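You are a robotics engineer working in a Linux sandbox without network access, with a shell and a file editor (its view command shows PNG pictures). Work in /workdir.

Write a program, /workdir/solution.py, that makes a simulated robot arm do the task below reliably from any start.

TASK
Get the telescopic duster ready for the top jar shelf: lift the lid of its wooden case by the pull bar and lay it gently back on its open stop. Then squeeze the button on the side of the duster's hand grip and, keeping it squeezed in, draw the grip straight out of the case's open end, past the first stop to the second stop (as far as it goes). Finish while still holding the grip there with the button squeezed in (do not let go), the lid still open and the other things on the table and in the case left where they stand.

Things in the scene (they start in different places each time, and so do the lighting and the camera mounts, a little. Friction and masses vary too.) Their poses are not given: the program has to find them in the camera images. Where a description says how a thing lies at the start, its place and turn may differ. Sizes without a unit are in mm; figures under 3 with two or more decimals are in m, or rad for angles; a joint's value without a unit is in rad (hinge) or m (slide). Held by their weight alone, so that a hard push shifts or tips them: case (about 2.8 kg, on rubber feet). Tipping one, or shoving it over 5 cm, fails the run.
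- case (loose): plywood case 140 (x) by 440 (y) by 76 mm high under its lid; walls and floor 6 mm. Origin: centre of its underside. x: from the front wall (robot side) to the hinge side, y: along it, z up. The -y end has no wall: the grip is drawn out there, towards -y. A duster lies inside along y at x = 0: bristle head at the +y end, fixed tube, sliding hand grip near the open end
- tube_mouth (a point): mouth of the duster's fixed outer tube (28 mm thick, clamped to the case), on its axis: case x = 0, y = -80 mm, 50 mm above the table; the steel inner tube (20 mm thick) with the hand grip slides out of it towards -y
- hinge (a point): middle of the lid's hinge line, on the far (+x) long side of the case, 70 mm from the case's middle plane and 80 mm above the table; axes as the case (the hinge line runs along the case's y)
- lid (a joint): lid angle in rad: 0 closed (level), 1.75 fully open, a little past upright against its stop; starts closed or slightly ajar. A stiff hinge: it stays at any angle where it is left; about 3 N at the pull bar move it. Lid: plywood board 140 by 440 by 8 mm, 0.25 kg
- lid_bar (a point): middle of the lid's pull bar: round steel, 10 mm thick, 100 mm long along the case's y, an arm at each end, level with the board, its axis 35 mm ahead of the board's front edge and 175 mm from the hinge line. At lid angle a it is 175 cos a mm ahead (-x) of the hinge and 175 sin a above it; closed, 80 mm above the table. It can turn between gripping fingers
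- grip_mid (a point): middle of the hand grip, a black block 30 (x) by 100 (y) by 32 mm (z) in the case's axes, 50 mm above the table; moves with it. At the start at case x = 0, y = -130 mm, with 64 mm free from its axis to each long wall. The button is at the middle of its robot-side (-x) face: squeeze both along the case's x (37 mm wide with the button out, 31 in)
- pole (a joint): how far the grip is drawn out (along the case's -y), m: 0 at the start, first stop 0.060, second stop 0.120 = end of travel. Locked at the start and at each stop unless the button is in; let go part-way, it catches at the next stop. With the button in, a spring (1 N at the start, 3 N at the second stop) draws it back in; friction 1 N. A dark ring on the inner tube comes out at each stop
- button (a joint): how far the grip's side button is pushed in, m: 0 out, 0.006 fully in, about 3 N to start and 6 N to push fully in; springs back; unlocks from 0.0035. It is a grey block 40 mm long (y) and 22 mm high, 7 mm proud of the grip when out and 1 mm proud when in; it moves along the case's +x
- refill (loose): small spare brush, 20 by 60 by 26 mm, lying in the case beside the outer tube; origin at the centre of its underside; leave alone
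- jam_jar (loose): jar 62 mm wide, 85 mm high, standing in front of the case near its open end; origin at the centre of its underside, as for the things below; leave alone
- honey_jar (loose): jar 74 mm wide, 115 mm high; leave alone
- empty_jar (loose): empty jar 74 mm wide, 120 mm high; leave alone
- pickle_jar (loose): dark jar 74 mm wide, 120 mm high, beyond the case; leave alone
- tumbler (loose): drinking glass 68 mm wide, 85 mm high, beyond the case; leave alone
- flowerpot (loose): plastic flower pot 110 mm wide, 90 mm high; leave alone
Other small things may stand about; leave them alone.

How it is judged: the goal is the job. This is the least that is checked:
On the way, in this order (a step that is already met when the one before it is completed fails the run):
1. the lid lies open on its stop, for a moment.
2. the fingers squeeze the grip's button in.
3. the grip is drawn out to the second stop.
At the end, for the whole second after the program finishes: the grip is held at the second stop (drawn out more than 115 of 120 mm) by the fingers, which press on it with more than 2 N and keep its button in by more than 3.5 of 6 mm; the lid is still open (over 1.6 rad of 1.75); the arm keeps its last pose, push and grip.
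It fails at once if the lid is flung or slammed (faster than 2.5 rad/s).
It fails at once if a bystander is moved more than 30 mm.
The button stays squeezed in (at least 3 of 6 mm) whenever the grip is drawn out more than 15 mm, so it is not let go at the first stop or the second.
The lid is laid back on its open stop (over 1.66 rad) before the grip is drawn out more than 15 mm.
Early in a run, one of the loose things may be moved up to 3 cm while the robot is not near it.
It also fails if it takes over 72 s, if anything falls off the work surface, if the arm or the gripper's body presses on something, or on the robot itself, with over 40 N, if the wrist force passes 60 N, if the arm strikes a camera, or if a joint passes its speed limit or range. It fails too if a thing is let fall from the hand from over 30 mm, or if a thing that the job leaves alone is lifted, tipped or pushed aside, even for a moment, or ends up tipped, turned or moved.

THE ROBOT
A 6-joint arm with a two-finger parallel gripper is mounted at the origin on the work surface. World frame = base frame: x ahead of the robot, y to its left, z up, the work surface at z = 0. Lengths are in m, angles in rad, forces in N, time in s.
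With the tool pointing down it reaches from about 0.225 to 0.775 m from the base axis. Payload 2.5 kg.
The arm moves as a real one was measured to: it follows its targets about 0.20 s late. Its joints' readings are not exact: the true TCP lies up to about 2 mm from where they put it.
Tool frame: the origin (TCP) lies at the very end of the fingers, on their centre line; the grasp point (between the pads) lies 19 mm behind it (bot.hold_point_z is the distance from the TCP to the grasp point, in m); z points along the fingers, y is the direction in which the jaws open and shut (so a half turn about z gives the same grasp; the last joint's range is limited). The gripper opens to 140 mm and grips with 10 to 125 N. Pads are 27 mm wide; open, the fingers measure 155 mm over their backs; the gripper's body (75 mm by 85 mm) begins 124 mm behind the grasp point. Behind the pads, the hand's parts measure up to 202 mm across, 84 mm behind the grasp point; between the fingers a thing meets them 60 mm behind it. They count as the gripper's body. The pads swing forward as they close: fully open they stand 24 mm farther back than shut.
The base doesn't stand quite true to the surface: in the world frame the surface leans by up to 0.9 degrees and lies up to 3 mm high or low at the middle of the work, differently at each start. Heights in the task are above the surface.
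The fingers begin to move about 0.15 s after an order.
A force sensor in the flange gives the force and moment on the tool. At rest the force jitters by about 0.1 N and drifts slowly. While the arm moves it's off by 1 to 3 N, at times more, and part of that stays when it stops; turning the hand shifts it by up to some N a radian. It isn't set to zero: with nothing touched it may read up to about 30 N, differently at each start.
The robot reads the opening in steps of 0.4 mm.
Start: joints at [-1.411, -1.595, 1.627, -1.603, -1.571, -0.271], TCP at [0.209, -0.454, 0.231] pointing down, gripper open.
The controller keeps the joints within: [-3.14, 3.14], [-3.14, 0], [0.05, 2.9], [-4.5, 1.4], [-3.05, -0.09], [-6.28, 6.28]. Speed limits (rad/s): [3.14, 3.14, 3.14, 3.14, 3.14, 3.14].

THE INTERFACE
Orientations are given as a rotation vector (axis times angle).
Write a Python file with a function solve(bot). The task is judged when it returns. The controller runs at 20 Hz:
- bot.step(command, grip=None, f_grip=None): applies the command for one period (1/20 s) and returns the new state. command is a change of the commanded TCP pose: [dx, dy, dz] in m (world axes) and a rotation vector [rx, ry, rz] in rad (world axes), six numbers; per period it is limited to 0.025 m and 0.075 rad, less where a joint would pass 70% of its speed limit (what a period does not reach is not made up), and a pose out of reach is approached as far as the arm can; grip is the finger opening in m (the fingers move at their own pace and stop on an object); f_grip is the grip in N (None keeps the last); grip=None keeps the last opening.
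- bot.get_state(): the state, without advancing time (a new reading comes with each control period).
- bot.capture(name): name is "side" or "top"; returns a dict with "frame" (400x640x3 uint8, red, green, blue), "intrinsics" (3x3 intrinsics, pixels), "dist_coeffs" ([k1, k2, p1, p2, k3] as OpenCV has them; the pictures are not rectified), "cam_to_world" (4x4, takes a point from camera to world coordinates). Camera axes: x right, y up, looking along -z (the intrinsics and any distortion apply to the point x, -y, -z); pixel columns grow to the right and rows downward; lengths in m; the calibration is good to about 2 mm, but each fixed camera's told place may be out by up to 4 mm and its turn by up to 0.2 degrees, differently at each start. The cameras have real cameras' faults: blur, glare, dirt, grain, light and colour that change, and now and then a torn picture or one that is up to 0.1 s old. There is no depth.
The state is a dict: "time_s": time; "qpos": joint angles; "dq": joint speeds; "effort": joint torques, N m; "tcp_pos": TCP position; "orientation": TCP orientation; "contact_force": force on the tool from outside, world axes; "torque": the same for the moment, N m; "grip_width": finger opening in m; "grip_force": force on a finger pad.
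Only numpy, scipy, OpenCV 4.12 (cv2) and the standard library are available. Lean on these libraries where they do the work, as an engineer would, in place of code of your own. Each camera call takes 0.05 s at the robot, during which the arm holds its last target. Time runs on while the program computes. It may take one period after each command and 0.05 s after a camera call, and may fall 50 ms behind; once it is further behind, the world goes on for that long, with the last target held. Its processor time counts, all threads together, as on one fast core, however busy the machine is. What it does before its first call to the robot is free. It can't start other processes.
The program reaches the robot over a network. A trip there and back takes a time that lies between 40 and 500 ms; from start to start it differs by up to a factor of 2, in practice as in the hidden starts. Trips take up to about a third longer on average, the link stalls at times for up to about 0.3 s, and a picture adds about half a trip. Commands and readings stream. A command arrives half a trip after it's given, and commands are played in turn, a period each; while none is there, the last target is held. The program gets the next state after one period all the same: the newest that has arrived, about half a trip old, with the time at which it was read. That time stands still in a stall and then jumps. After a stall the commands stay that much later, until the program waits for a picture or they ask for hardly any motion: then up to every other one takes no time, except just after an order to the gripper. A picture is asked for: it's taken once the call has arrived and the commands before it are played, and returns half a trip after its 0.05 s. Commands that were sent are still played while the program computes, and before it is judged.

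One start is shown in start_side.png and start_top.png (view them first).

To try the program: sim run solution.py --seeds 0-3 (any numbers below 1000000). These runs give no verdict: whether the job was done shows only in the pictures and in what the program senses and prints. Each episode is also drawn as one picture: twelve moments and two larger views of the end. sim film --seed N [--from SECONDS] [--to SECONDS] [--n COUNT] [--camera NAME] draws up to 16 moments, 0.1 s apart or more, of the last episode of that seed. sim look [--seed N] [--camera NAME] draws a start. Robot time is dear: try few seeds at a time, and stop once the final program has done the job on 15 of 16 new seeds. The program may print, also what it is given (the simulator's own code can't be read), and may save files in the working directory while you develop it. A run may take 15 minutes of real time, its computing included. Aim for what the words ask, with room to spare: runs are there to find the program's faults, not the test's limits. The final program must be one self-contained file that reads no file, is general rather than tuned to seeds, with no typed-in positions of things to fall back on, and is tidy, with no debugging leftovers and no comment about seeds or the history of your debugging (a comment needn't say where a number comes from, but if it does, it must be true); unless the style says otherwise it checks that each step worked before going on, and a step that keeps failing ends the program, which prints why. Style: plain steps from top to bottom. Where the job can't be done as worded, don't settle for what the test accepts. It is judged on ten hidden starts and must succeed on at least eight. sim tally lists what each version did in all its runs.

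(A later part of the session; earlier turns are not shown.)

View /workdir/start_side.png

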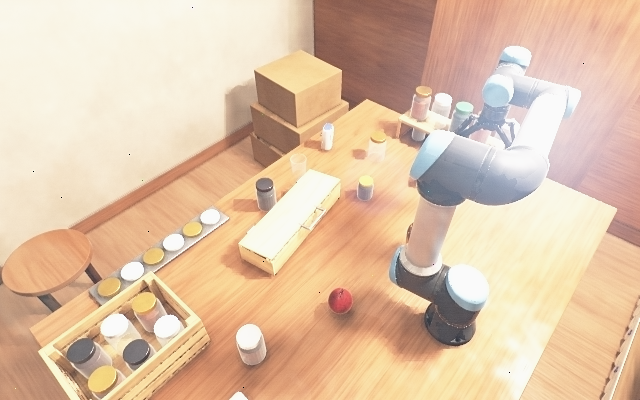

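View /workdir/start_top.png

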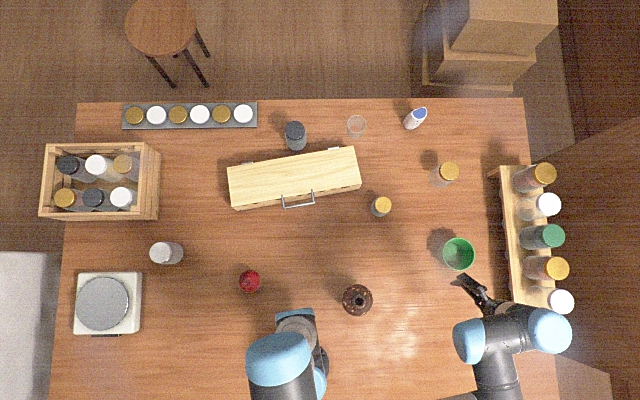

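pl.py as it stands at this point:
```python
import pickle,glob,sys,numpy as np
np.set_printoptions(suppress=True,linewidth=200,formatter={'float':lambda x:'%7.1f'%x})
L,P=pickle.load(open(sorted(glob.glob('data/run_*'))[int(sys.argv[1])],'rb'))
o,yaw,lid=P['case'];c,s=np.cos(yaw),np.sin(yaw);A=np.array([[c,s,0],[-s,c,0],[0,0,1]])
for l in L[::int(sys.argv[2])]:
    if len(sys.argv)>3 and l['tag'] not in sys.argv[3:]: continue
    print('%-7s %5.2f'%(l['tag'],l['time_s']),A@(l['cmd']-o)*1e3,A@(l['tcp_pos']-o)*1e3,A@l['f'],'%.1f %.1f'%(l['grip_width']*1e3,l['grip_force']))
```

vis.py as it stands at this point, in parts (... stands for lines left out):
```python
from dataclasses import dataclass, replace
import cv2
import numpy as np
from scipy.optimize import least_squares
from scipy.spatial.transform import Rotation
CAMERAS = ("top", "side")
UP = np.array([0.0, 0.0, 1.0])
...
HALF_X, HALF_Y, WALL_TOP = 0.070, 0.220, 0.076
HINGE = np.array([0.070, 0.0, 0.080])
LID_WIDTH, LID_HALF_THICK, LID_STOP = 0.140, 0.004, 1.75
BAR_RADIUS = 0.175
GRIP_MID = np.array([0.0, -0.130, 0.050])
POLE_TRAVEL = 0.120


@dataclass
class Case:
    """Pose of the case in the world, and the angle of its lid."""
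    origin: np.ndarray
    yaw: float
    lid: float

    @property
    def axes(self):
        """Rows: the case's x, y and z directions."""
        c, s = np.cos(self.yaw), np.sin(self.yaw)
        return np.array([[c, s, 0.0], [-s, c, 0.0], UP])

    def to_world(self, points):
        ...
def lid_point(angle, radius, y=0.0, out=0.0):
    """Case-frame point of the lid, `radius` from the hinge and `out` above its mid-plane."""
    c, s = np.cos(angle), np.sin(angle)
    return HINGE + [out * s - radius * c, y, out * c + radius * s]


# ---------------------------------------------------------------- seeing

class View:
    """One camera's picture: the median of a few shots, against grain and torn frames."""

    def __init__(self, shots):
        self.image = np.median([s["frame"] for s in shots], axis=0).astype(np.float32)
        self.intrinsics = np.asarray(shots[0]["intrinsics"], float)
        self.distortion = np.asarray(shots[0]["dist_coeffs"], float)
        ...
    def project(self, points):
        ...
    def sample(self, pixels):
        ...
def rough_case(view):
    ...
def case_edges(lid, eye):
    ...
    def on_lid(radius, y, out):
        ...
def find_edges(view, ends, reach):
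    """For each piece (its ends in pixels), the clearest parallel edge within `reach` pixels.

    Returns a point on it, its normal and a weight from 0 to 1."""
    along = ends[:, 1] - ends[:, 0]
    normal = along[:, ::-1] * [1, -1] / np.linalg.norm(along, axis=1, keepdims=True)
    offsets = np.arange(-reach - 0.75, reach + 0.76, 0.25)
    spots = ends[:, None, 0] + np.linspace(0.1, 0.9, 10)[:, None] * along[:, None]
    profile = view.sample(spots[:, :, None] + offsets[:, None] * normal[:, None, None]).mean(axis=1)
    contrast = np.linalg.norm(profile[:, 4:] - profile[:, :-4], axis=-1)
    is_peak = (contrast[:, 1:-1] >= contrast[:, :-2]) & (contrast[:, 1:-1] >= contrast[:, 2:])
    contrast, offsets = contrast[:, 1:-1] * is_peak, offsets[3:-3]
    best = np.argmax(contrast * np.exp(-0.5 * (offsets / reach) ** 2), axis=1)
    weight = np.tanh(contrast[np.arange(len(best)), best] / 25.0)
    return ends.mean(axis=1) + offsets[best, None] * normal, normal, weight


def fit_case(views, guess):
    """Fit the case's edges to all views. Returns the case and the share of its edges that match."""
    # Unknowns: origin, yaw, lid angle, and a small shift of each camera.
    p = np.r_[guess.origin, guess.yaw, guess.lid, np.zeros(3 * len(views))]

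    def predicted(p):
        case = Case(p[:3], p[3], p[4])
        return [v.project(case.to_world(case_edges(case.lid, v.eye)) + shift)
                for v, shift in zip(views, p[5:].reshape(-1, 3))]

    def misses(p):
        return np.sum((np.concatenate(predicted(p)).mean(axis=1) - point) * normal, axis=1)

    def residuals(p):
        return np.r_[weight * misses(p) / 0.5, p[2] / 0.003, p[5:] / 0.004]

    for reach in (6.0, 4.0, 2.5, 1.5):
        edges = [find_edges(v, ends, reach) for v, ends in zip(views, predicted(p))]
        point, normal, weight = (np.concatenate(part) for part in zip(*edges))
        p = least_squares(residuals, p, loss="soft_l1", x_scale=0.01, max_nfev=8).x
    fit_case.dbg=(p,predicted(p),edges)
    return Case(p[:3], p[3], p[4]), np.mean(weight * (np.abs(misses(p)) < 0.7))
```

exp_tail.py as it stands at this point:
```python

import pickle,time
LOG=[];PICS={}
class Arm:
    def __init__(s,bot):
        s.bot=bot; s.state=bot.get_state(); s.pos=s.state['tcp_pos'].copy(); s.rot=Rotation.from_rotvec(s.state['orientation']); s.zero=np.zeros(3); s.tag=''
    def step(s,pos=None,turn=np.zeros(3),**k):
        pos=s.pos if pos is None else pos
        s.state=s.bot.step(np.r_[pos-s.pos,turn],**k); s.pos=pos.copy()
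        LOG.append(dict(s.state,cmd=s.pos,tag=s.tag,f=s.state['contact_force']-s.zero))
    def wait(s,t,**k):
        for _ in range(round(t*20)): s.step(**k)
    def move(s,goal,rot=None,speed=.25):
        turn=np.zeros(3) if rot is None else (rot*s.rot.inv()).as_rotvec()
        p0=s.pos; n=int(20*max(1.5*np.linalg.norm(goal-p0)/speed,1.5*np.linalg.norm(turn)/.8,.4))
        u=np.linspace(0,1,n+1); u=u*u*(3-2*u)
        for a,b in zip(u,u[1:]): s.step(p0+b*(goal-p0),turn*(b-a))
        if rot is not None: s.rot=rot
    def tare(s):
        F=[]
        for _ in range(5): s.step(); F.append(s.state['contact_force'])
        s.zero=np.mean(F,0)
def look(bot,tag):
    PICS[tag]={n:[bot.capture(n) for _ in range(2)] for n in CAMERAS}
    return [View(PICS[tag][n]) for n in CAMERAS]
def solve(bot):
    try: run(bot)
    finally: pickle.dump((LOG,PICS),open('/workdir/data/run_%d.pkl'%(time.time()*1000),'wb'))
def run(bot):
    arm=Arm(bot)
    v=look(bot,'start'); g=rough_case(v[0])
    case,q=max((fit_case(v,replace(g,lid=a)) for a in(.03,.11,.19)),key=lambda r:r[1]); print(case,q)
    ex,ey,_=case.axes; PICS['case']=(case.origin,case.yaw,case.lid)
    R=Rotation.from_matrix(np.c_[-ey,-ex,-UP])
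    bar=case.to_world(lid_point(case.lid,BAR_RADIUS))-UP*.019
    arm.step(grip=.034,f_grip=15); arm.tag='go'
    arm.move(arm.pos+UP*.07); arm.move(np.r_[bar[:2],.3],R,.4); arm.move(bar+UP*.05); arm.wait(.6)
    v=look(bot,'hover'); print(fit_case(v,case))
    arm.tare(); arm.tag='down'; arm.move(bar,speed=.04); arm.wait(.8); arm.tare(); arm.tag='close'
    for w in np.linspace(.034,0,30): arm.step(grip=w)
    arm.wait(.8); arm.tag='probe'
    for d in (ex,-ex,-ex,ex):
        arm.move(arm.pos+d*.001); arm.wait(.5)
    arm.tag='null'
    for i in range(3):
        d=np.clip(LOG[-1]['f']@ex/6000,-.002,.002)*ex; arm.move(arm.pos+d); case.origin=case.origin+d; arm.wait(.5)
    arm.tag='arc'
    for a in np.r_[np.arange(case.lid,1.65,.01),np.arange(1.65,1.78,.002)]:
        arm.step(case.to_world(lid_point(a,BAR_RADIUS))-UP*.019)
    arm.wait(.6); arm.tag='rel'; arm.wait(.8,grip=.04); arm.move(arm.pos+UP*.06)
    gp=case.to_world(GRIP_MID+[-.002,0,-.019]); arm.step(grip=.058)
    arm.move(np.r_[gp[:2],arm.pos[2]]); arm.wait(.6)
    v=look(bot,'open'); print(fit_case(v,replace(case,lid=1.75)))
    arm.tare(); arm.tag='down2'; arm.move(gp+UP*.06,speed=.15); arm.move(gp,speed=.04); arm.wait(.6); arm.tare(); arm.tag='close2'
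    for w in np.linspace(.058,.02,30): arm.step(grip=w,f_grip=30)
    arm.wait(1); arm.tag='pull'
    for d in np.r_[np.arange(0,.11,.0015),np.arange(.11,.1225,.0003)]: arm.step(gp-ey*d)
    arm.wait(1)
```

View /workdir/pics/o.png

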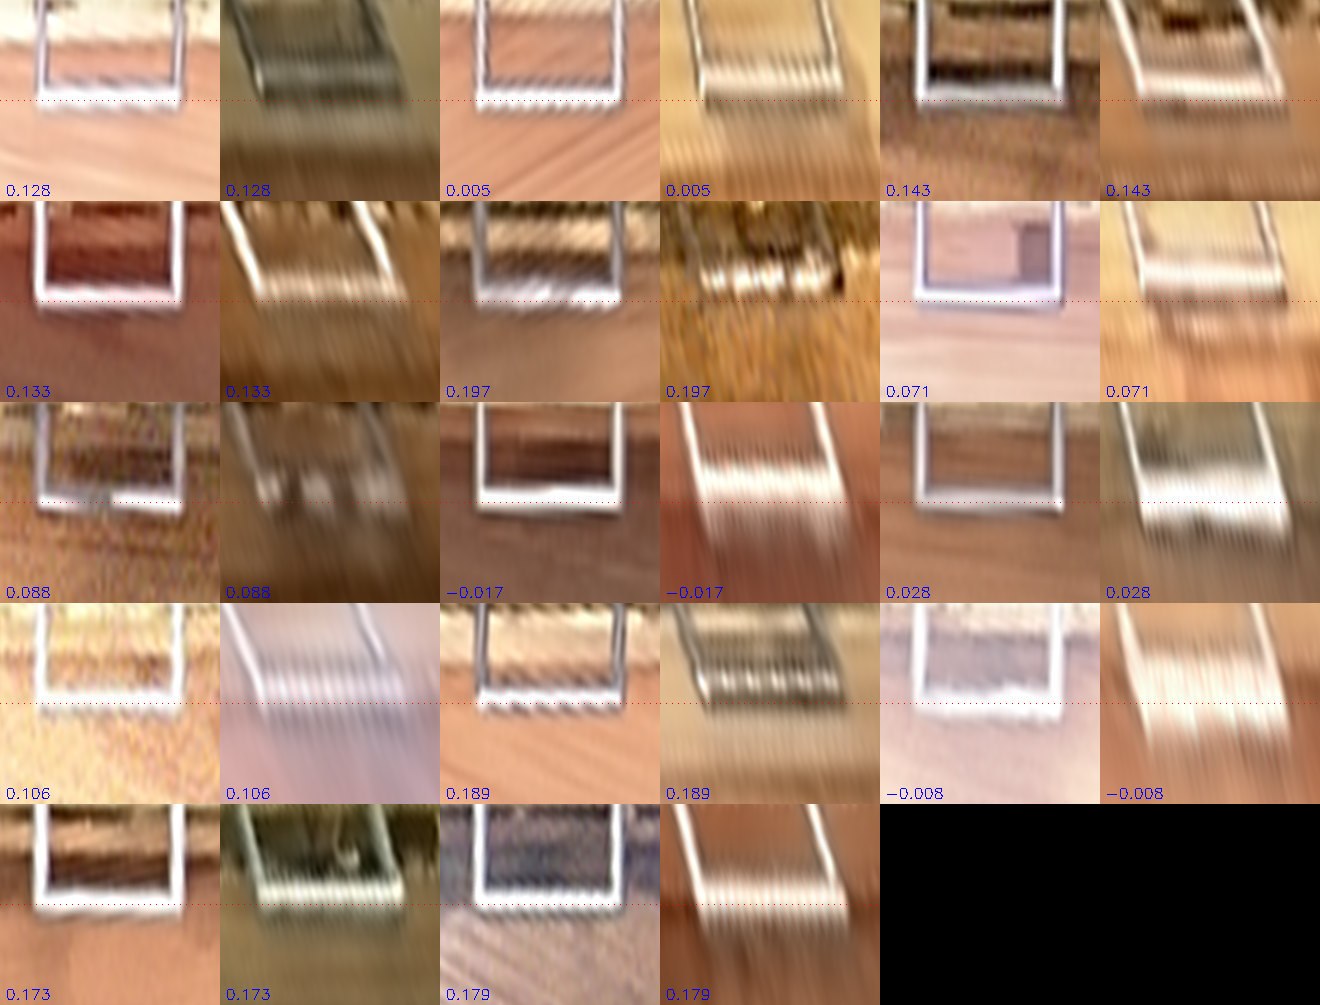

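```bash
cd /workdir; cat > solution.py <<'E'
"""Open the duster's case, squeeze the grip's button and draw the grip out to its second stop.

The case is found by fitting its edges to both cameras. The hand points straight down throughout,
its jaws along the case's x, and gives way to the wrist force whenever it holds something.
"""
from collections import deque
from dataclasses import dataclass, replace

import cv2
import numpy as np
from scipy.optimize import least_squares
from scipy.spatial.transform import Rotation

CAMERAS = ("top", "side")
PERIOD = 0.05
UP = np.array([0.0, 0.0, 1.0])

# The case and the duster, in the case's frame (m, rad).
HALF_X, HALF_Y, WALL_TOP, WALL_THICK = 0.070, 0.220, 0.076, 0.006
HINGE = np.array([0.070, 0.0, 0.080])
LID_WIDTH, LID_HALF_THICK, LID_STOP = 0.140, 0.004, 1.75
BAR_RADIUS, BAR_THICK = 0.175, 0.010
GRIP_MID = np.array([-0.0005, -0.130, 0.050])  # with the button in
POLE_TRAVEL = 0.120

# How they are held (m, N). A depth is how far the fingertips pass the thing's middle.
BAR_OPENING, BAR_DEPTH, BAR_SQUEEZE = 0.034, 0.023, 12.0
GRIP_OPENING, GRIP_DEPTH, GRIP_SQUEEZE = 0.058, 0.020, 25.0
TRAVEL_HEIGHT = 0.285  # the fingertips clear the open lid's bar
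STIFFNESS = 20e3       # N/m, from the TCP's reading to a held thing

# What counts as having worked.
MIN_MATCH = 0.5        # share of the case's edges found in the pictures
LID_SEEN_OPEN = 1.69
BUTTON_IN_WIDTH = (0.027, 0.032)
TRIES = 3


class StepFailed(Exception):
    """A step did not work; the message says why."""


@dataclass
class Case:
    """Pose of the case in the world, and the angle of its lid."""
    origin: np.ndarray
    yaw: float
    lid: float

    @property
    def axes(self):
        """Rows: the case's x, y and z directions."""
        c, s = np.cos(self.yaw), np.sin(self.yaw)
        return np.array([[c, s, 0.0], [-s, c, 0.0], UP])

    def to_world(self, points):
        return self.origin + np.asarray(points) @ self.axes

    def from_world(self, points):
        return (points - self.origin) @ self.axes.T


def lid_point(angle, radius, y=0.0, out=0.0):
    """Case-frame point of the lid, `radius` from the hinge and `out` above its mid-plane."""
    c, s = np.cos(angle), np.sin(angle)
    return HINGE + [out * s - radius * c, y, out * c + radius * s]


# ---------------------------------------------------------------- seeing

class View:
    """One camera's picture: the median of a few shots, against grain and torn frames."""

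    def __init__(self, shots):
        self.image = np.median([s["frame"] for s in shots], axis=0).astype(np.float32)
        self.intrinsics = np.asarray(shots[0]["intrinsics"], float)
        self.distortion = np.asarray(shots[0]["dist_coeffs"], float)
        pose = np.asarray(shots[0]["cam_to_world"], float)
        self.eye, self.turn = pose[:3, 3], pose[:3, :3] * [1, -1, -1]

    def project(self, points):
        local = (points.reshape(-1, 3) - self.eye) @ self.turn
        pixels, _ = cv2.projectPoints(local, np.zeros(3), np.zeros(3), self.intrinsics, self.distortion)
        return pixels.reshape(points.shape[:-1] + (2,))

    def sample(self, pixels):
        grid = pixels.reshape(len(pixels), -1, 2).astype(np.float32)
        colours = cv2.remap(self.image, grid, None, cv2.INTER_CUBIC, borderMode=cv2.BORDER_REPLICATE)
        return colours.reshape(pixels.shape[:-1] + (3,))


def search_shut_case(view):
    """Rough pose: the part of the workspace most like a bright rectangle of the shut lid's size."""
    cell, size = 0.005, 240
    corner = np.array([-0.1, -0.6])
    xy = corner + cell * np.stack(np.meshgrid(np.arange(size), np.arange(size)), axis=-1)
    plane = np.dstack([xy, np.full((size, size), HINGE[2] + LID_HALF_THICK)])
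    plan = view.sample(view.project(plane))[..., 1:].mean(axis=-1)
    plan = cv2.GaussianBlur(plan, (0, 0), 1.0)
    nx, ny = round(HALF_X / cell), round(HALF_Y / cell)
    found = []
    for yaw in np.arange(-0.9, 0.9, 0.02):
        warp = cv2.getRotationMatrix2D((size / 2, size / 2), np.degrees(yaw), 1.0)
        turned = cv2.warpAffine(plan, warp, (size, size), borderMode=cv2.BORDER_REPLICATE)
        rise_y, rise_x = (np.tanh(g / 6.0) for g in np.gradient(turned))
        sides, ends = cv2.blur(rise_x, (1, 2 * ny + 1)), cv2.blur(rise_y, (2 * nx + 1, 1))
        score = (0.5 * np.roll(sides, nx, 1) - 1.5 * np.roll(sides, -nx, 1)
                 + np.roll(ends, ny, 0) - np.roll(ends, -ny, 0))
        _, best, _, where = cv2.minMaxLoc(score)
        centre = corner + cell * (cv2.invertAffineTransform(warp) @ [*where, 1.0])
        found.append((best, Case(np.append(centre, 0.0), yaw, 0.0)))
    return max(found, key=lambda f: f[0])[1]


def case_edges(lid, eye, rough_lid):
    """Short pieces (n, 2, 3) of the case's edges, in its frame, with the lid at angle `lid`.

    Which edges show is decided for a camera at `eye` and the lid at `rough_lid`."""
    def along_lid(radius, out, pieces):
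        return lid_point(lid, radius, -HALF_Y, out), lid_point(lid, radius, HALF_Y, out), pieces

    foot = 0.002
    lines = [([-HALF_X, -HALF_Y, foot], [-HALF_X, HALF_Y, foot], 8)]
    if (eye - HINGE) @ [np.sin(rough_lid), 0.0, np.cos(rough_lid)] > 0:
        # The lid's outside shows. The two edges of its front face blur into one.
        face = LID_HALF_THICK
        lines += [along_lid(0.0, face, 12), along_lid(LID_WIDTH, face / 4, 10)]
    else:
        face, rim = -LID_HALF_THICK, WALL_THICK - HALF_X
        lines += [along_lid(LID_WIDTH, LID_HALF_THICK, 10),
                  ([rim, -HALF_Y, WALL_TOP], [rim, HALF_Y, WALL_TOP], 8)]
    for y in (-HALF_Y, HALF_Y):
        lines.append((lid_point(lid, 0.0, y, face), lid_point(lid, LID_WIDTH, y, face), 5))
    if eye[1] > HALF_Y:
        lines += [([-HALF_X, HALF_Y, foot], [HALF_X, HALF_Y, foot], 4),
                  ([HALF_X, HALF_Y, foot], [HALF_X, HALF_Y, WALL_TOP], 2),
                  ([-HALF_X, -HALF_Y, foot], [-HALF_X, -HALF_Y, WALL_TOP], 2)]
    knots = [np.linspace(a, b, n + 1) for a, b, n in lines]
    return np.concatenate([np.stack([k[:-1], k[1:]], axis=1) for k in knots])


def find_edges(view, ends, reach):
    """For each piece (its ends in pixels), the clearest parallel edge within `reach` pixels.

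    Returns a point on it, its normal and a weight from 0 to 1."""
    along = ends[:, 1] - ends[:, 0]
    normal = along[:, ::-1] * [1, -1] / np.linalg.norm(along, axis=1, keepdims=True)
    offsets = np.arange(-reach - 0.75, reach + 0.76, 0.25)
    spots = ends[:, None, 0] + np.linspace(0.1, 0.9, 10)[:, None] * along[:, None]
    profile = view.sample(spots[:, :, None] + offsets[:, None] * normal[:, None, None]).mean(axis=1)
    contrast = np.linalg.norm(profile[:, 4:] - profile[:, :-4], axis=-1)
    is_peak = (contrast[:, 1:-1] >= contrast[:, :-2]) & (contrast[:, 1:-1] >= contrast[:, 2:])
    contrast, offsets = contrast[:, 1:-1] * is_peak, offsets[3:-3]
    best = np.argmax(contrast * np.exp(-0.5 * (offsets / reach) ** 2), axis=1)
    weight = np.tanh(contrast[np.arange(len(best)), best] / 25.0)
    return ends.mean(axis=1) + offsets[best, None] * normal, normal, weight


def fit_case(views, guess):
    """Fit the case's edges to all views. Returns the case and the share of its edges that match."""
    def predicted(p):
        case = Case(p[:3], p[3], p[4])
        return [v.project(case.to_world(case_edges(case.lid, guess.from_world(v.eye), guess.lid)) + shift)
                for v, shift in zip(views, p[5:].reshape(-1, 3))]

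    def misses(p):
        return np.sum((np.concatenate(predicted(p)).mean(axis=1) - point) * normal, axis=1)

    def residuals(p):
        return np.r_[weight * misses(p) / 0.5, p[2] / 0.003, p[5:] / 0.004]

    # Unknowns: origin, yaw, lid angle, and a small shift of each camera.
    p = np.r_[guess.origin, guess.yaw, guess.lid, np.zeros(3 * len(views))]
    for reach in (6.0, 4.0, 2.5, 1.5):
        edges = [find_edges(v, ends, reach) for v, ends in zip(views, predicted(p))]
        point, normal, weight = (np.concatenate(part) for part in zip(*edges))
        p = least_squares(residuals, p, loss="soft_l1", x_scale=0.01, max_nfev=8).x
    return Case(p[:3], p[3], p[4]), np.mean(weight * (np.abs(misses(p)) < 0.7))


def look(bot, expected=None):
    """Find the case near where it is expected and, unless its lid is up, anywhere else."""
    for _ in range(TRIES):
        views = [View([bot.capture(name) for _ in range(3)]) for name in CAMERAS]
        guesses = [] if expected is None else [expected]
        if expected is None or expected.lid < 0.4:
            rough = search_shut_case(views[0])
            guesses += [replace(rough, lid=ajar) for ajar in (0.04, 0.12, 0.20)]
        case, match = max((fit_case(views, guess) for guess in guesses), key=lambda fit: fit[1])
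        if match > MIN_MATCH:
            print(f"case at {case.origin.round(4)}, yaw {case.yaw:.3f}, lid {case.lid:.3f}, match {match:.2f}")
            return case
    raise StepFailed(f"the case cannot be made out in the pictures (match {match:.2f})")


# ---------------------------------------------------------------- moving

class Arm:
    """Keeps the commanded pose, the newest reading and a zeroed, smoothed wrist force."""

    def __init__(self, bot):
        self.bot = bot
        self.state = bot.get_state()
        self.target = self.tcp
        self.forces = deque([self.state["contact_force"]], maxlen=3)
        self.force_zero = np.array(self.state["contact_force"])

    @property
    def tcp(self):
        return np.array(self.state["tcp_pos"])

    @property
    def width(self):
        return self.state["grip_width"]

    @property
    def force(self):
        return np.mean(self.forces, axis=0) - self.force_zero

    @property
    def unloaded(self):
        """Where the TCP would put no load on what it holds.

        Place and force come from the same reading, so the link's delay does not spoil it."""
        return self.tcp + (self.state["contact_force"] - self.force_zero) / STIFFNESS

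    def step(self, target=None, turn=(0.0, 0.0, 0.0), **fingers):
        target = self.target if target is None else target
        self.state = self.bot.step(np.r_[target - self.target, turn], **fingers)
        self.target = np.array(target)
        self.forces.append(self.state["contact_force"])

    def wait(self, seconds, **fingers):
        """Hold still until the readings have advanced by this long."""
        until = self.state["time_s"] + seconds
        for _ in range(round(seconds / PERIOD)):
            self.step(**fingers)
            fingers = {}
        while self.state["time_s"] < until:
            self.step()

    def move(self, goal, speed=0.3, orientation=None):
        """A straight move with a soft start and end."""
        turn = np.zeros(3)
        if orientation is not None:
            turn = (orientation * Rotation.from_rotvec(self.state["orientation"]).inv()).as_rotvec()
        start = self.target
        seconds = max(1.5 * np.linalg.norm(goal - start) / speed, 2.0 * np.linalg.norm(turn), 0.3)
        u = np.linspace(0.0, 1.0, round(seconds / PERIOD) + 1)
        u = u * u * (3 - 2 * u)
        for before, after in zip(u, u[1:]):
            self.step(start + after * (goal - start), turn * (after - before))

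    def settle(self):
        """In free air: come to rest on the target, making up any shortfall, and zero the force."""
        goal = self.target
        for _ in range(TRIES):
            for _ in range(10):
                self.wait(0.2)
                if np.linalg.norm(self.tcp - goal) < 0.0005:
                    self.wait(0.3)
                    self.force_zero = np.mean(self.forces, axis=0)
                    return
            self.target = self.tcp
            self.move(goal, speed=0.1)
        raise StepFailed(f"the arm cannot reach {goal.round(3)}")

    def rise(self):
        self.move(np.append(self.target[:2], TRAVEL_HEIGHT), speed=0.12)

    def hover(self, point, orientation=None):
        """From the travel height, go over `point` and down to it."""
        self.move(np.append(point[:2], TRAVEL_HEIGHT), orientation=orientation)
        self.move(point)
        self.settle()

    def lower(self, goal):
        """Go down slowly to `goal`. Returns False, having backed off, if the fingers meet something."""
        start = self.target
        for point in np.linspace(start, goal, round(np.linalg.norm(goal - start) / (0.02 * PERIOD))):
            self.step(point)
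            if np.linalg.norm(self.force) > 6.0:
                self.step(self.tcp + 0.005 * UP)
                self.move(start)
                return False
        self.settle()
        return True

    def give_way(self, directions, **fingers):
        """One period of yielding to the load along `directions` (rows)."""
        self.step(self.target + 0.3 * directions.T @ directions @ (self.unloaded - self.target), **fingers)


# ---------------------------------------------------------------- the steps

def bar_grasp(case):
    """Where the TCP is when it holds the pull bar."""
    return case.to_world(lid_point(case.lid, BAR_RADIUS)) - BAR_DEPTH * UP


def go_over_bar(arm, case):
    """Bring the hand over the pull bar, following the case if it is moved meanwhile."""
    arm.step(grip=BAR_OPENING, f_grip=BAR_SQUEEZE)
    for _ in range(TRIES):
        ex, ey, _ = case.axes
        arm.rise()
        arm.hover(bar_grasp(case) + 0.05 * UP, Rotation.from_matrix(np.column_stack([-ey, -ex, -UP])))
        before, case = case, look(arm.bot, case)
        if np.linalg.norm((case.origin - before.origin)[:2]) < 0.005 and abs(case.yaw - before.yaw) < 0.015:
            return case
    raise StepFailed("the case does not stay in one place")


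def take_bar(arm, case):
    """Close the fingers on the bar without shoving the case. Returns whether they hold it."""
    ex = case.axes[0]
    arm.move(bar_grasp(case) + 0.04 * UP)
    if not arm.lower(bar_grasp(case)):
        return False
    for opening in np.arange(BAR_OPENING, BAR_THICK, -0.0005):
        arm.step(grip=opening)
        push = arm.force @ ex
        if abs(push) > 1.5:
            # One pad has met the bar: centre the hand on it.
            off_centre = np.sign(push) * max(arm.width - BAR_THICK, 0.0) / 2
            arm.step(arm.target + off_centre * ex)
            arm.wait(0.3)
            break
    for _ in range(20):
        arm.give_way(case.axes[:1], grip=0.0)
    return 0.006 < arm.width < 0.013


def swing_lid(arm, case):
    """Carry the bar round the hinge until the lid meets its stop. Returns the lid's angle.

    The arc's centre is corrected on the way by a Kalman filter on the bar's distance from it."""
    ex = case.axes[0]

    def spoke(angle):
        return np.sin(angle) * UP - np.cos(angle) * ex

    centre = arm.target - BAR_RADIUS * spoke(case.lid)
    tangent = spoke(case.lid + np.pi / 2)
    covariance = 0.004 ** 2 * np.outer(tangent, tangent)
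    drift = 0.0001 ** 2 * (np.outer(ex, ex) + np.outer(UP, UP))
    angle, rate, drags = case.lid, 0.0, []
    creep_from = LID_STOP - 0.035
    while angle < LID_STOP + 0.05 and arm.width > BAR_THICK / 2:
        rate = min(rate + 0.01, 0.2, 0.015 + 1.5 * max(creep_from - angle, 0.0))
        angle += rate * PERIOD
        arm.step(centre + BAR_RADIUS * spoke(angle))

        reach = arm.unloaded - centre
        reached = np.arctan2(reach @ UP, -reach @ ex)
        out = spoke(reached)
        covariance += drift
        gain = covariance @ out / (out @ covariance @ out + 0.0004 ** 2)
        centre += gain * (reach @ out - BAR_RADIUS)
        covariance -= np.outer(gain, out @ covariance)

        drags.append(-arm.force @ spoke(reached + np.pi / 2))
        on_stop = angle > creep_from and drags[-1] > np.median(drags[-60:]) + 2.0
        if on_stop or np.linalg.norm(arm.force) > 25.0:
            print(f"the lid {'met its stop' if on_stop else 'is blocked'} at {reached:.3f} rad")
            arm.step(arm.unloaded)
            arm.wait(0.4)
            return reached
    return angle


def open_lid(arm, case):
    """Lay the lid back on its stop. Returns the case as then seen, its place corrected by touch."""
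    for _ in range(TRIES):
        case = go_over_bar(arm, case)
        ex = case.axes[0]
        angle, camera_error = case.lid, 0.0
        if take_bar(arm, case):
            camera_error = (arm.target - bar_grasp(case)) @ ex
            angle = swing_lid(arm, case)
        arm.wait(0.6, grip=BAR_OPENING)
        arm.rise()
        arm.move(np.append(case.to_world(GRIP_MID)[:2], TRAVEL_HEIGHT), speed=0.15)
        case = look(arm.bot, replace(case, lid=angle))
        if case.lid > LID_SEEN_OPEN:
            return replace(case, origin=case.origin + camera_error * ex)
        print("the lid is not on its stop yet")
    raise StepFailed(f"the lid does not open beyond {case.lid:.2f} rad")


def button_is_in(arm):
    return BUTTON_IN_WIDTH[0] < arm.width < BUTTON_IN_WIDTH[1] and arm.state["grip_force"] > 10.0


def squeeze_button(arm, case):
    """Close the fingers on the middle of the grip until its button is fully in."""
    grasp = case.to_world(GRIP_MID) - GRIP_DEPTH * UP
    across = case.axes[[0, 2]]
    for _ in range(TRIES):
        arm.step(grip=GRIP_OPENING, f_grip=GRIP_SQUEEZE)
        arm.hover(grasp + 0.055 * UP)
        if arm.lower(grasp):
            for opening in np.arange(0.048, 0.026, -0.0004):
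                arm.give_way(across, grip=opening)
            for _ in range(20):
                arm.give_way(across, grip=0.0)
            if button_is_in(arm):
                print(f"the button is in: fingers {1000 * arm.width:.1f} mm apart")
                return
        print("the fingers did not get the button in")
        arm.wait(0.6, grip=GRIP_OPENING)
        arm.rise()
        grasp = look(arm.bot, case).to_world(GRIP_MID) - GRIP_DEPTH * UP
    raise StepFailed("the button cannot be squeezed in")


def draw_grip(arm, case):
    """Draw the grip along its tube until the end of its travel is felt, and lean lightly on that."""
    out, across = -case.axes[1], case.axes[[0, 2]]
    start = arm.target
    ordered, speed, drags = 0.0, 0.0, []
    creep_from = POLE_TRAVEL - 0.003
    while ordered < POLE_TRAVEL + 0.008:
        speed = min(speed + 0.001, 0.03, 0.003 + 1.5 * max(creep_from - ordered, 0.0))
        ordered += speed * PERIOD
        arm.give_way(across, advance=speed * PERIOD * out)
        drawn = (arm.tcp - start) @ out
        drags.append(-arm.force @ out)
        if not button_is_in(arm):
            raise StepFailed(f"the button came out with the grip drawn {1000 * drawn:.0f} mm")
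        if drawn > creep_from and drags[-1] > np.median(drags[-60:]) + 2.5:
            arm.step(arm.target - (ordered - drawn - 0.0007) * out)
            arm.wait(0.6)
            print(f"the grip met its end stop, drawn {1000 * drawn:.1f} mm")
            return
        if drags[-1] > 12.0:
            arm.step(arm.unloaded)
            raise StepFailed(f"the grip jams when drawn {1000 * drawn:.0f} mm")
    raise StepFailed("the end of the grip's travel was not felt")


def solve(bot):
    arm = Arm(bot)
    try:
        case = look(bot)
        case = open_lid(arm, case)
        squeeze_button(arm, case)
        draw_grip(arm, case)
        end = look(bot, case)
        if end.lid < LID_SEEN_OPEN or not button_is_in(arm):
            raise StepFailed("the lid is off its stop or the button is out at the end")
        print("done: holding the grip at the second stop, the button in and the lid open")
    except StepFailed as why:
        print(f"stopped: {why}")
E
python3 - <<'E'
s=open('/workdir/solution.py').read()
s=s.replace('''    def give_way(self, directions, **fingers):
        """One period of yielding to the load along `directions` (rows)."""
        self.step(self.target + 0.3 * directions.T @ directions @ (self.unloaded - self.target), **fingers)
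''','''    def give_way(self, directions, advance=0.0, **fingers):
        """One period of moving by `advance` while yielding to the load along `directions` (rows)."""
        relief = directions.T @ directions @ (self.unloaded - self.target)
        self.step(self.target + advance + 0.3 * relief, **fingers)
''')
open('/workdir/solution.py','w').write(s)
E
cat > dev_tail.py <<'E'

import pickle,time,sys
_solve=solve
class Spy:
    def __init__(s,b): s.b=b; s.L=[]; s.P={'shots':[]}
    def get_state(s): return s.b.get_state()
    def capture(s,n):
        r=s.b.capture(n); s.P['shots'].append(r); return r
    def step(s,c,**k):
        r=s.b.step(c,**k); a=ARM[0]
        s.L.append(dict(r,cmd=a.target+c[:3],f=r['contact_force']-a.force_zero,tag=TAG[-1])); return r
ARM=[];TAG=['-']
def _wrap(n,spy):
    f=globals()[n]
    def g(arm,case):
        ARM[:]=[arm];TAG.append(n[:5])
        if n=='take_bar' or 'case' not in spy.P: spy.P['case']=(case.origin,case.yaw,case.lid)
        try: return f(arm,case)
        finally: TAG.pop()
    globals()[n]=g
def solve(bot):
    spy=Spy(bot)
    for n in('go_over_bar','take_bar','swing_lid','squeeze_button','draw_grip'): _wrap(n,spy)
    try: _solve(spy)
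    finally:
        fn='/workdir/data/run_%d.pkl'%(time.time()*1000)
        print(fn[-12:],{t:round(max([0]+[float(np.linalg.norm(l['f'])) for l in spy.L if l['tag']==t]),1) for t in('take_','swing','squee','draw_')},'end',(Case(*spy.P['case']).axes@spy.L[-1]['f']).round(1))
        pickle.dump((spy.L,spy.P),open(fn,'wb'))
E
cat solution.py dev_tail.py > dev.py; sim run dev.py --seeds 0; python3 pl.py -1 5 take_ swing squee draw_
```

```text
seed 0: ran (50.66 s, 0.92 s of it while the program computed)
  peaks (forces smoothed over 0.04 s; joint_speed as a share of its limit): {'wrist_N': 10.78, 'joint_speed': 0.37}
  printed:
    case at [0.5287 0.0762 0.0009], yaw -0.297, lid 0.023, match 0.85
    case at [0.5294 0.0762 0.0007], yaw -0.296, lid 0.030, match 0.80
    the lid met its stop at 1.741 rad
    case at [0.5295 0.0762 0.    ], yaw -0.297, lid 1.757, match 0.84
    the button is in: fingers 30.3 mm apart
    the grip met its end stop, drawn 120.2 mm
    case at [5.291e-01 7.650e-02 5.000e-04], yaw -0.297, lid 1.753, match 0.98
    done: holding the grip at the second stop, the button in and the lid open
    16621710.pkl {'take_': 6.3, 'swing': 9.3, 'squee': 10.5, 'draw_': 11.3} end [0.7 6.7 1.3]
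seed 0 drawn, picture: /workdir/pics/film_16_0.png
1 run
take_    7.81 [ -105.6    -0.1   110.6] [ -105.6    -0.1   111.3] [    0.2    -0.1    -0.1] 34.1 0.0
take_    8.06 [ -104.9    -0.0   102.2] [ -105.3    -0.1   108.8] [    0.2     0.3    -0.0] 34.1 0.0
take_    8.30 [ -104.9    -0.0    98.1] [ -105.0    -0.1   102.8] [    0.3    -0.2     0.3] 34.1 0.0
take_    8.55 [ -104.9    -0.0    93.0] [ -104.9     0.0    98.1] [   -0.1    -0.1    -0.0] 34.1 0.0
take_    8.80 [ -104.9    -0.0    87.9] [ -104.9    -0.0    93.0] [    0.3     0.0     0.1] 34.1 0.0
take_    9.05 [ -104.9    -0.0    82.7] [ -104.9     0.0    87.9] [   -0.5    -1.0     0.2] 34.1 0.0
take_    9.31 [ -104.9    -0.0    77.6] [ -104.9     0.0    82.6] [    0.1    -0.7     0.2] 34.1 0.0
take_    9.56 [ -104.9    -0.0    72.5] [ -104.9    -0.0    77.5] [    0.2     0.0     0.2] 34.1 0.0
take_    9.80 [ -104.9    -0.0    67.4] [ -104.9    -0.0    73.2] [   -0.0    -0.0     0.3] 34.1 0.0
take_   10.06 [ -104.9    -0.0    62.2] [ -104.9    -0.0    68.0] [    0.1     0.9     0.4] 34.1 0.0
take_   10.30 [ -104.9    -0.0    62.2] [ -104.9     0.0    63.5] [    0.3    -0.5     0.4] 34.1 0.0
take_   10.56 [ -104.9    -0.0    62.2] [ -104.9     0.0    62.4] [   -0.4     0.1     0.5] 34.1 0.0
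take_   10.80 [ -104.9    -0.0    62.2] [ -104.9     0.0    62.3] [   -0.1     0.0     0.2] 34.1 0.0
take_   11.05 [ -104.9    -0.0    62.2] [ -104.9    -0.0    62.2] [    0.1    -0.0     0.1] 34.1 0.0
take_   11.31 [ -104.9    -0.0    62.2] [ -104.9    -0.0    62.2] [   -0.1    -0.1    -0.1] 31.7 0.0
take_   11.55 [ -104.9    -0.0    62.2] [ -104.9     0.0    62.2] [    0.3     0.3     0.2] 29.2 0.0
take_   11.80 [ -104.9    -0.0    62.2] [ -104.9    -0.0    62.2] [    0.3     0.1     0.3] 26.4 0.0
take_   12.05 [ -104.9    -0.0    62.2] [ -104.9    -0.0    62.2] [   -0.2    -0.1     0.1] 23.9 0.0
take_   12.30 [ -104.9    -0.0    62.2] [ -104.9    -0.0    62.2] [   -0.1     0.0    -0.1] 21.5 0.0
take_   12.56 [ -104.9    -0.0    62.2] [ -104.9    -0.0    62.2] [   -0.0    -0.1     0.1] 19.0 0.0
take_   12.81 [ -104.9    -0.0    62.2] [ -104.9    -0.0    62.2] [    0.3     0.6     0.1] 16.5 0.0
take_   13.05 [ -104.9    -0.0    62.2] [ -104.9    -0.0    62.2] [    0.1    -0.1     0.1] 14.1 0.0
take_   13.30 [ -104.9    -0.0    62.2] [ -105.0    -0.0    62.2] [   -1.6    -0.5     0.0] 11.6 0.9
take_   13.56 [ -105.7     0.0    62.2] [ -105.8    -0.0    61.9] [   -5.8    -0.5     0.2] 9.2 14.5
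take_   13.80 [ -105.9     0.0    62.2] [ -105.9    -0.0    62.0] [   -0.9    -0.1    -2.5] 9.2 14.3
take_   14.05 [ -106.0     0.0    62.2] [ -106.0    -0.0    62.1] [    0.2     0.4    -2.6] 9.2 14.3
swing   14.30 [ -105.9     0.0    62.5] [ -106.0    -0.0    62.1] [    0.9     0.6    -2.5] 9.2 14.3
swing   14.55 [ -105.8    -0.0    64.7] [ -106.0     0.0    62.5] [    0.5     0.1    -2.7] 9.2 14.3
swing   14.80 [ -105.6     0.0    69.1] [ -105.9    -0.1    64.7] [    1.0    -0.2    -3.2] 9.2 14.2
swing   15.06 [ -105.0    -0.0    75.6] [ -105.7    -0.1    69.1] [    1.0    -0.1    -3.5] 9.2 14.2
swing   15.30 [ -103.9     0.0    83.9] [ -105.1    -0.1    75.3] [    1.5    -1.0    -4.3] 9.2 14.1
swing   15.56 [ -102.4    -0.0    92.3] [ -104.0    -0.2    83.7] [    1.2    -2.1    -4.0] 9.2 14.1
swing   15.80 [ -100.4    -0.0   100.7] [ -102.6    -0.2    91.7] [    0.1    -1.1    -4.2] 9.2 14.0
swing   16.05 [  -97.9    -0.0   109.4] [ -100.6    -0.3   100.1] [   -0.3    -2.5    -3.8] 9.2 14.0
swing   16.30 [  -95.1    -0.0   117.9] [  -98.3    -0.3   108.8] [   -0.3    -2.9    -4.0] 9.2 13.9
swing   16.56 [  -91.9    -0.0   126.3] [  -95.5    -0.3   117.4] [   -1.6    -3.1    -3.5] 9.2 13.9
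swing   16.80 [  -88.2    -0.0   134.5] [  -92.8    -0.4   124.4] [   -0.8    -2.7    -3.4] 9.2 13.8
swing   17.05 [  -84.2    -0.0   142.4] [  -89.4    -0.4   132.4] [   -1.6    -3.5    -2.5] 9.2 13.8
swing   17.30 [  -79.7    -0.0   150.3] [  -85.4    -0.4   140.4] [   -3.3    -3.9    -2.8] 9.2 13.7
swing   17.56 [  -74.9    -0.0   157.9] [  -81.0    -0.5   148.5] [   -3.8    -3.8    -3.4] 9.2 13.7
swing   17.81 [  -69.7    -0.0   165.2] [  -76.2    -0.5   156.2] [   -3.9    -4.4    -1.7] 9.2 13.7
swing   18.06 [  -64.2    -0.0   172.3] [  -71.1    -0.5   163.6] [   -4.2    -4.5    -1.4] 9.2 13.7
swing   18.31 [  -58.3    -0.0   179.1] [  -65.7    -0.5   170.8] [   -4.3    -5.4    -0.3] 9.2 13.6
swing   18.55 [  -52.1    -0.0   185.6] [  -60.1    -0.6   177.4] [   -5.4    -5.0     0.4] 9.2 13.6
swing   18.80 [  -45.6    -0.0   191.8] [  -53.9    -0.6   184.0] [   -5.6    -4.7     0.7] 9.2 13.6
swing   19.05 [  -38.8    -0.0   197.7] [  -47.5    -0.6   190.4] [   -4.8    -5.8     0.9] 9.2 13.6
swing   19.30 [  -31.7    -0.0   203.2] [  -40.7    -0.6   196.3] [   -6.5    -6.0     1.5] 9.2 13.6
swing   19.55 [  -24.4    -0.0   208.4] [  -33.7    -0.6   202.0] [   -5.3    -5.7     1.4] 9.2 13.5
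swing   19.80 [  -16.8    -0.0   213.2] [  -26.3    -0.6   207.3] [   -5.8    -5.4     2.3] 9.2 13.5
swing   20.06 [   -9.0    -0.0   217.6] [  -18.5    -0.6   212.3] [   -4.8    -5.7     2.4] 9.2 13.5
swing   20.30 [   -1.0    -0.0   221.6] [  -10.9    -0.6   216.7] [   -5.0    -5.5     3.3] 9.2 13.4
swing   20.55 [    7.2    -0.0   225.2] [   -2.9    -0.6   220.8] [   -4.7    -6.0     2.7] 9.2 13.4
swing   20.80 [   15.6    -0.0   228.3] [    5.3    -0.6   224.6] [   -4.6    -6.1     3.5] 9.2 13.4
swing   21.05 [   24.1    -0.0   231.1] [   13.7    -0.6   227.8] [   -4.7    -5.8     3.8] 9.2 13.3
swing   21.30 [   32.7    -0.0   233.5] [   22.2    -0.6   230.7] [   -4.7    -4.4     3.6] 9.2 13.3
swing   21.55 [   41.5    -0.0   235.3] [   30.8    -0.6   233.1] [   -4.8    -4.8     3.9] 9.2 13.2
swing   21.79 [   50.3    -0.0   236.7] [   39.2    -0.6   235.0] [   -3.3    -4.0     3.3] 9.2 13.1
swing   22.05 [   59.1    -0.0   237.7] [   48.3    -0.6   236.6] [   -3.3    -4.7     3.2] 9.2 13.0
swing   22.15 [   67.9    -0.0   238.1] [   51.9    -0.6   237.1] [   -3.0    -4.2     1.4] 9.2 12.9
swing   22.55 [   76.7    -0.0   238.2] [   63.1    -0.5   238.1] [   -2.7    -4.3     1.5] 9.2 12.9
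swing   22.79 [   83.6    -0.0   237.9] [   70.6    -0.5   238.3] [   -2.3    -3.4     2.6] 9.2 12.9
swing   23.05 [   88.3    -0.0   237.6] [   79.0    -0.4   238.3] [   -2.9    -4.0     3.9] 9.2 12.9
swing   23.30 [   91.5    -0.0   237.4] [   85.0    -0.4   237.9] [   -1.8    -2.8     2.8] 9.2 12.8
swing   23.56 [   93.6    -0.0   237.2] [   89.4    -0.4   237.7] [   -1.6    -2.7     1.8] 9.2 12.7
swing   23.81 [   95.1    -0.0   237.0] [   92.2    -0.4   237.4] [   -2.0    -2.7     1.7] 9.2 12.7
swing   24.05 [   96.0    -0.0   236.9] [   94.0    -0.3   237.2] [   -1.8    -2.4     1.3] 9.2 12.7
swing   24.30 [   96.7    -0.0   236.8] [   95.3    -0.3   237.0] [   -1.5    -2.9     1.2] 9.2 12.6
swing   24.50 [   97.4    -0.0   236.8] [   95.9    -0.3   237.0] [   -2.0    -3.2     1.2] 9.2 12.6
swing   24.80 [   98.0    -0.0   236.7] [   96.7    -0.3   236.9] [   -2.5    -2.0     1.3] 9.2 12.6
swing   25.05 [   98.7    -0.0   236.6] [   97.3    -0.3   236.8] [   -1.9    -2.7     1.0] 9.2 12.6
swing   25.31 [   99.3    -0.0   236.5] [   98.0    -0.3   236.7] [   -2.2    -2.7     1.5] 9.2 12.6
swing   25.56 [  100.0    -0.0   236.4] [   98.7    -0.3   236.6] [   -2.3    -2.5     0.8] 9.2 12.6
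swing   25.78 [  100.7    -0.0   236.3] [   99.2    -0.3   236.6] [   -2.0    -2.2     1.5] 9.2 12.6
swing   26.05 [  101.3    -0.0   236.2] [  100.0    -0.3   236.4] [   -2.1    -2.6     1.7] 9.2 12.6
swing   26.30 [  101.9    -0.0   236.1] [  100.6    -0.3   236.3] [   -2.1    -2.6     0.5] 9.2 12.6
swing   26.55 [  102.6    -0.0   236.0] [  101.0    -0.3   236.2] [   -4.9    -3.4     1.9] 9.2 12.7
swing   26.81 [  100.8    -0.5   236.3] [  101.6    -0.3   236.1] [   -6.6    -3.6     3.6] 9.2 12.8
swing   26.92 [  100.8    -0.5   236.3] [  101.4    -0.4   236.2] [   -6.5    -2.2     3.1] 9.2 12.8
squee   31.07 [   -0.5  -130.0   284.3] [   -0.5  -130.0   284.3] [    0.2    -0.1     0.3] 34.1 0.0
squee   31.32 [   -1.4  -130.0   284.3] [   -0.6  -130.0   284.3] [    0.3     0.0     0.1] 56.7 0.0
squee   31.57 [   -1.5  -130.0   263.5] [   -1.2  -130.0   283.7] [    0.2    -0.2     1.0] 58.1 0.0
squee   31.82 [   -1.5  -130.0   199.3] [   -0.9  -130.1   259.1] [    1.4     1.0     1.2] 58.1 0.0
squee   32.07 [   -1.5  -130.0   127.5] [   -1.3  -130.1   210.1] [   -0.2     0.4    -1.2] 58.1 0.0
squee   32.33 [   -1.5  -130.0    85.8] [   -0.5  -130.1   164.0] [    0.6    -2.1    -1.7] 58.1 0.0
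squee   32.58 [   -1.5  -130.0    84.3] [   -1.0  -130.1   107.0] [   -0.2    -0.2     0.1] 58.1 0.0
squee   32.82 [   -1.5  -130.0    84.3] [   -1.4  -130.1    86.9] [    0.1    -0.5     0.3] 58.1 0.0
squee   33.08 [   -1.5  -130.0    84.3] [   -1.5  -130.1    84.5] [    0.2    -0.0     0.4] 58.1 0.0
squee   33.32 [   -1.5  -130.0    84.3] [   -1.5  -130.1    84.3] [    0.1    -0.4     0.6] 58.1 0.0
squee   33.57 [   -1.5  -130.0    81.3] [   -1.5  -130.1    84.3] [    0.0     0.4     0.0] 58.1 0.0
squee   33.82 [   -1.5  -130.0    76.2] [   -1.5  -130.1    81.2] [    0.9     0.3     0.2] 58.1 0.0
squee   34.07 [   -1.5  -130.0    71.1] [   -1.5  -130.1    76.3] [   -0.1     0.1    -0.8] 58.1 0.0
squee   34.33 [   -1.5  -130.0    66.0] [   -1.5  -130.0    71.1] [    0.2     0.2    -1.0] 58.1 0.0
squee   34.57 [   -1.5  -130.0    60.9] [   -1.5  -130.1    66.2] [   -0.7     0.0     0.1] 58.1 0.0
squee   34.81 [   -1.5  -130.0    55.8] [   -1.5  -130.1    62.9] [    0.3     0.5    -0.2] 58.1 0.0
squee   35.07 [   -1.5  -130.0    50.7] [   -1.5  -130.1    58.0] [    0.1     0.1    -0.9] 58.1 0.0
squee   35.33 [   -1.5  -130.0    45.6] [   -1.5  -130.0    52.8] [   -0.1    -0.1     0.0] 58.1 0.0
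squee   35.58 [   -1.5  -130.0    40.5] [   -1.5  -130.1    47.7] [    0.3    -0.3    -0.3] 58.1 0.0
squee   35.82 [   -1.5  -130.0    35.4] [   -1.5  -130.1    42.8] [   -0.5     0.2    -0.6] 58.1 0.0
squee   36.07 [   -1.5  -130.0    30.3] [   -1.5  -130.0    37.7] [    0.4     0.9     0.0] 58.1 0.0
squee   36.32 [   -1.5  -130.0    29.3] [   -1.5  -130.1    32.6] [    0.1     0.0    -0.5] 58.1 0.0
squee   36.57 [   -1.5  -130.0    29.3] [   -1.5  -130.0    29.7] [   -0.2     0.4    -0.2] 58.1 0.0
squee   36.82 [   -1.5  -130.0    29.3] [   -1.5  -130.1    29.4] [   -0.0     0.1    -0.4] 58.1 0.0
squee   37.08 [   -1.5  -130.0    29.3] [   -1.5  -130.0    29.3] [    0.1     0.1     0.1] 58.1 0.0
squee   37.32 [   -1.5  -130.0    29.3] [   -1.5  -130.1    29.3] [    0.1     0.0     0.1] 46.8 0.0
squee   37.57 [   -1.5  -130.0    29.4] [   -1.5  -130.0    29.3] [    0.2    -0.2    -0.2] 44.7 0.0
squee   37.82 [   -1.5  -130.0    29.4] [   -1.5  -130.0    29.3] [   -0.4    -0.1     0.5] 42.9 0.3
squee   38.08 [   -1.7  -130.0    29.5] [   -1.7  -130.0    29.4] [   -3.4     0.1     3.3] 40.8 1.6
squee   38.32 [   -2.0  -130.0    29.6] [   -2.0  -130.1    29.5] [   -3.3     0.0     3.8] 39.1 1.8
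squee   38.56 [   -2.2  -130.0    29.7] [   -2.2  -130.0    29.6] [   -3.3    -0.4     4.1] 37.0 2.0
squee   38.81 [   -2.5  -130.0    29.8] [   -2.5  -130.0    29.7] [   -4.0    -0.1     4.3] 34.8 2.2
squee   39.07 [   -2.6  -130.0    29.9] [   -2.5  -130.1    29.9] [   -0.4     0.2     1.3] 33.4 4.3
squee   39.33 [   -2.2  -130.0    29.8] [   -2.1  -130.1    30.0] [    8.7     0.8    -5.9] 31.7 9.7
squee   39.58 [   -1.7  -130.0    29.8] [   -1.8  -130.1    30.0] [    5.7     1.0    -0.5] 30.3 23.2
squee   39.83 [   -1.7  -130.0    30.1] [   -1.7  -130.0    30.0] [    0.1     0.5     3.8] 30.3 24.3
squee   40.06 [   -1.7  -130.0    30.2] [   -1.7  -130.0    30.1] [   -0.1     0.9     1.4] 30.3 24.3
squee   40.33 [   -1.7  -130.0    30.1] [   -1.7  -130.0    30.1] [    1.3     0.5    -0.7] 30.3 24.4
squee   40.58 [   -1.7  -130.0    30.1] [   -1.7  -130.0    30.1] [    1.1     0.9     0.4] 30.3 24.4
draw_   40.82 [   -1.7  -130.3    30.1] [   -1.7  -130.0    30.1] [    0.8     1.3     0.5] 30.3 24.4
draw_   41.06 [   -1.6  -131.8    30.1] [   -1.7  -130.2    30.1] [    0.9     2.5    -0.1] 30.3 24.5
draw_   41.32 [   -1.6  -134.6    30.1] [   -1.7  -131.7    30.1] [    1.3     2.7    -0.1] 30.3 24.5
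draw_   41.57 [   -1.6  -138.6    30.1] [   -1.7  -134.5    30.1] [    1.1     2.6     0.1] 30.3 24.5
draw_   41.82 [   -1.6  -143.8    30.0] [   -1.7  -138.4    30.0] [    0.8     2.3    -0.7] 30.3 24.5
draw_   42.07 [   -1.6  -150.3    30.0] [   -1.7  -143.7    30.0] [    1.6     3.7    -0.6] 30.3 24.5
draw_   42.33 [   -1.6  -157.8    30.0] [   -1.6  -150.4    30.0] [    1.5     2.5    -0.1] 30.3 24.5
draw_   42.57 [   -1.6  -165.3    29.9] [   -1.6  -157.5    29.9] [    0.6     2.3    -1.0] 30.3 24.5
draw_   42.83 [   -1.6  -172.8    29.8] [   -1.6  -165.0    29.8] [    2.1     3.9    -0.9] 30.3 24.5
draw_   43.07 [   -1.6  -180.3    29.8] [   -1.6  -172.1    29.7] [    1.1     3.5    -0.0] 30.3 24.5
draw_   43.33 [   -1.6  -187.8    29.7] [   -1.7  -179.9    29.7] [    1.6     3.4    -0.5] 30.3 24.5
draw_   43.58 [   -1.6  -195.3    29.6] [   -1.6  -187.4    29.6] [    1.5     3.6    -1.1] 30.3 24.5
draw_   43.82 [   -1.6  -202.8    29.6] [   -1.6  -194.6    29.6] [    1.6     4.0    -0.3] 30.3 24.6
draw_   44.07 [   -1.5  -210.3    29.6] [   -1.6  -201.7    29.5] [    1.5     2.9    -0.7] 30.3 24.6
draw_   44.32 [   -1.5  -217.8    29.5] [   -1.6  -207.2    29.5] [    1.0     4.1    -0.9] 30.3 24.5
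draw_   44.58 [   -1.5  -225.3    29.4] [   -1.6  -214.6    29.4] [    1.2     4.1    -0.5] 30.3 24.6
draw_   44.82 [   -1.5  -232.6    29.4] [   -1.5  -221.8    29.4] [    1.3     4.3    -0.4] 30.3 24.6
draw_   45.07 [   -1.5  -237.9    29.3] [   -1.5  -229.2    29.3] [    1.6     3.7    -0.3] 30.3 24.6
draw_   45.33 [   -1.5  -241.5    29.3] [   -1.6  -235.5    29.3] [    1.0     4.4    -0.4] 30.3 24.6
draw_   45.56 [   -1.5  -243.9    29.2] [   -1.5  -239.4    29.3] [    1.0     3.4    -0.0] 30.3 24.6
draw_   45.82 [   -1.5  -245.6    29.2] [   -1.5  -242.5    29.2] [    0.7     4.3     0.4] 30.3 24.7
draw_   46.08 [   -1.5  -246.7    29.2] [   -1.5  -244.5    29.2] [    1.0     4.2     0.3] 30.3 24.6
draw_   46.32 [   -1.5  -247.5    29.2] [   -1.6  -245.8    29.1] [    0.9     3.8     0.4] 30.3 24.7
draw_   46.57 [   -1.5  -248.2    29.2] [   -1.5  -246.7    29.1] [    0.6     4.3     1.0] 30.3 24.7
draw_   46.82 [   -1.5  -249.0    29.2] [   -1.5  -247.6    29.1] [    0.8     4.3     0.7] 30.3 24.7
draw_   47.07 [   -1.5  -249.7    29.2] [   -1.5  -248.4    29.1] [    0.6     4.3     0.7] 30.3 24.7
draw_   47.32 [   -1.5  -250.5    29.2] [   -1.5  -249.2    29.1] [    0.5     4.6     1.0] 30.3 24.7
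draw_   47.56 [   -1.5  -251.2    29.2] [   -1.5  -249.9    29.1] [    0.8     4.3     0.5] 30.3 24.7
draw_   47.82 [   -1.5  -252.0    29.2] [   -1.5  -250.2    29.1] [    0.5     8.3     2.2] 30.3 24.8
draw_   48.08 [   -1.5  -250.9    29.2] [   -1.5  -250.2    29.1] [    0.6     9.0     2.0] 30.3 24.8
draw_   48.31 [   -1.5  -250.9    29.2] [   -1.5  -250.1    29.1] [    0.8     6.7     1.5] 30.3 24.7
```

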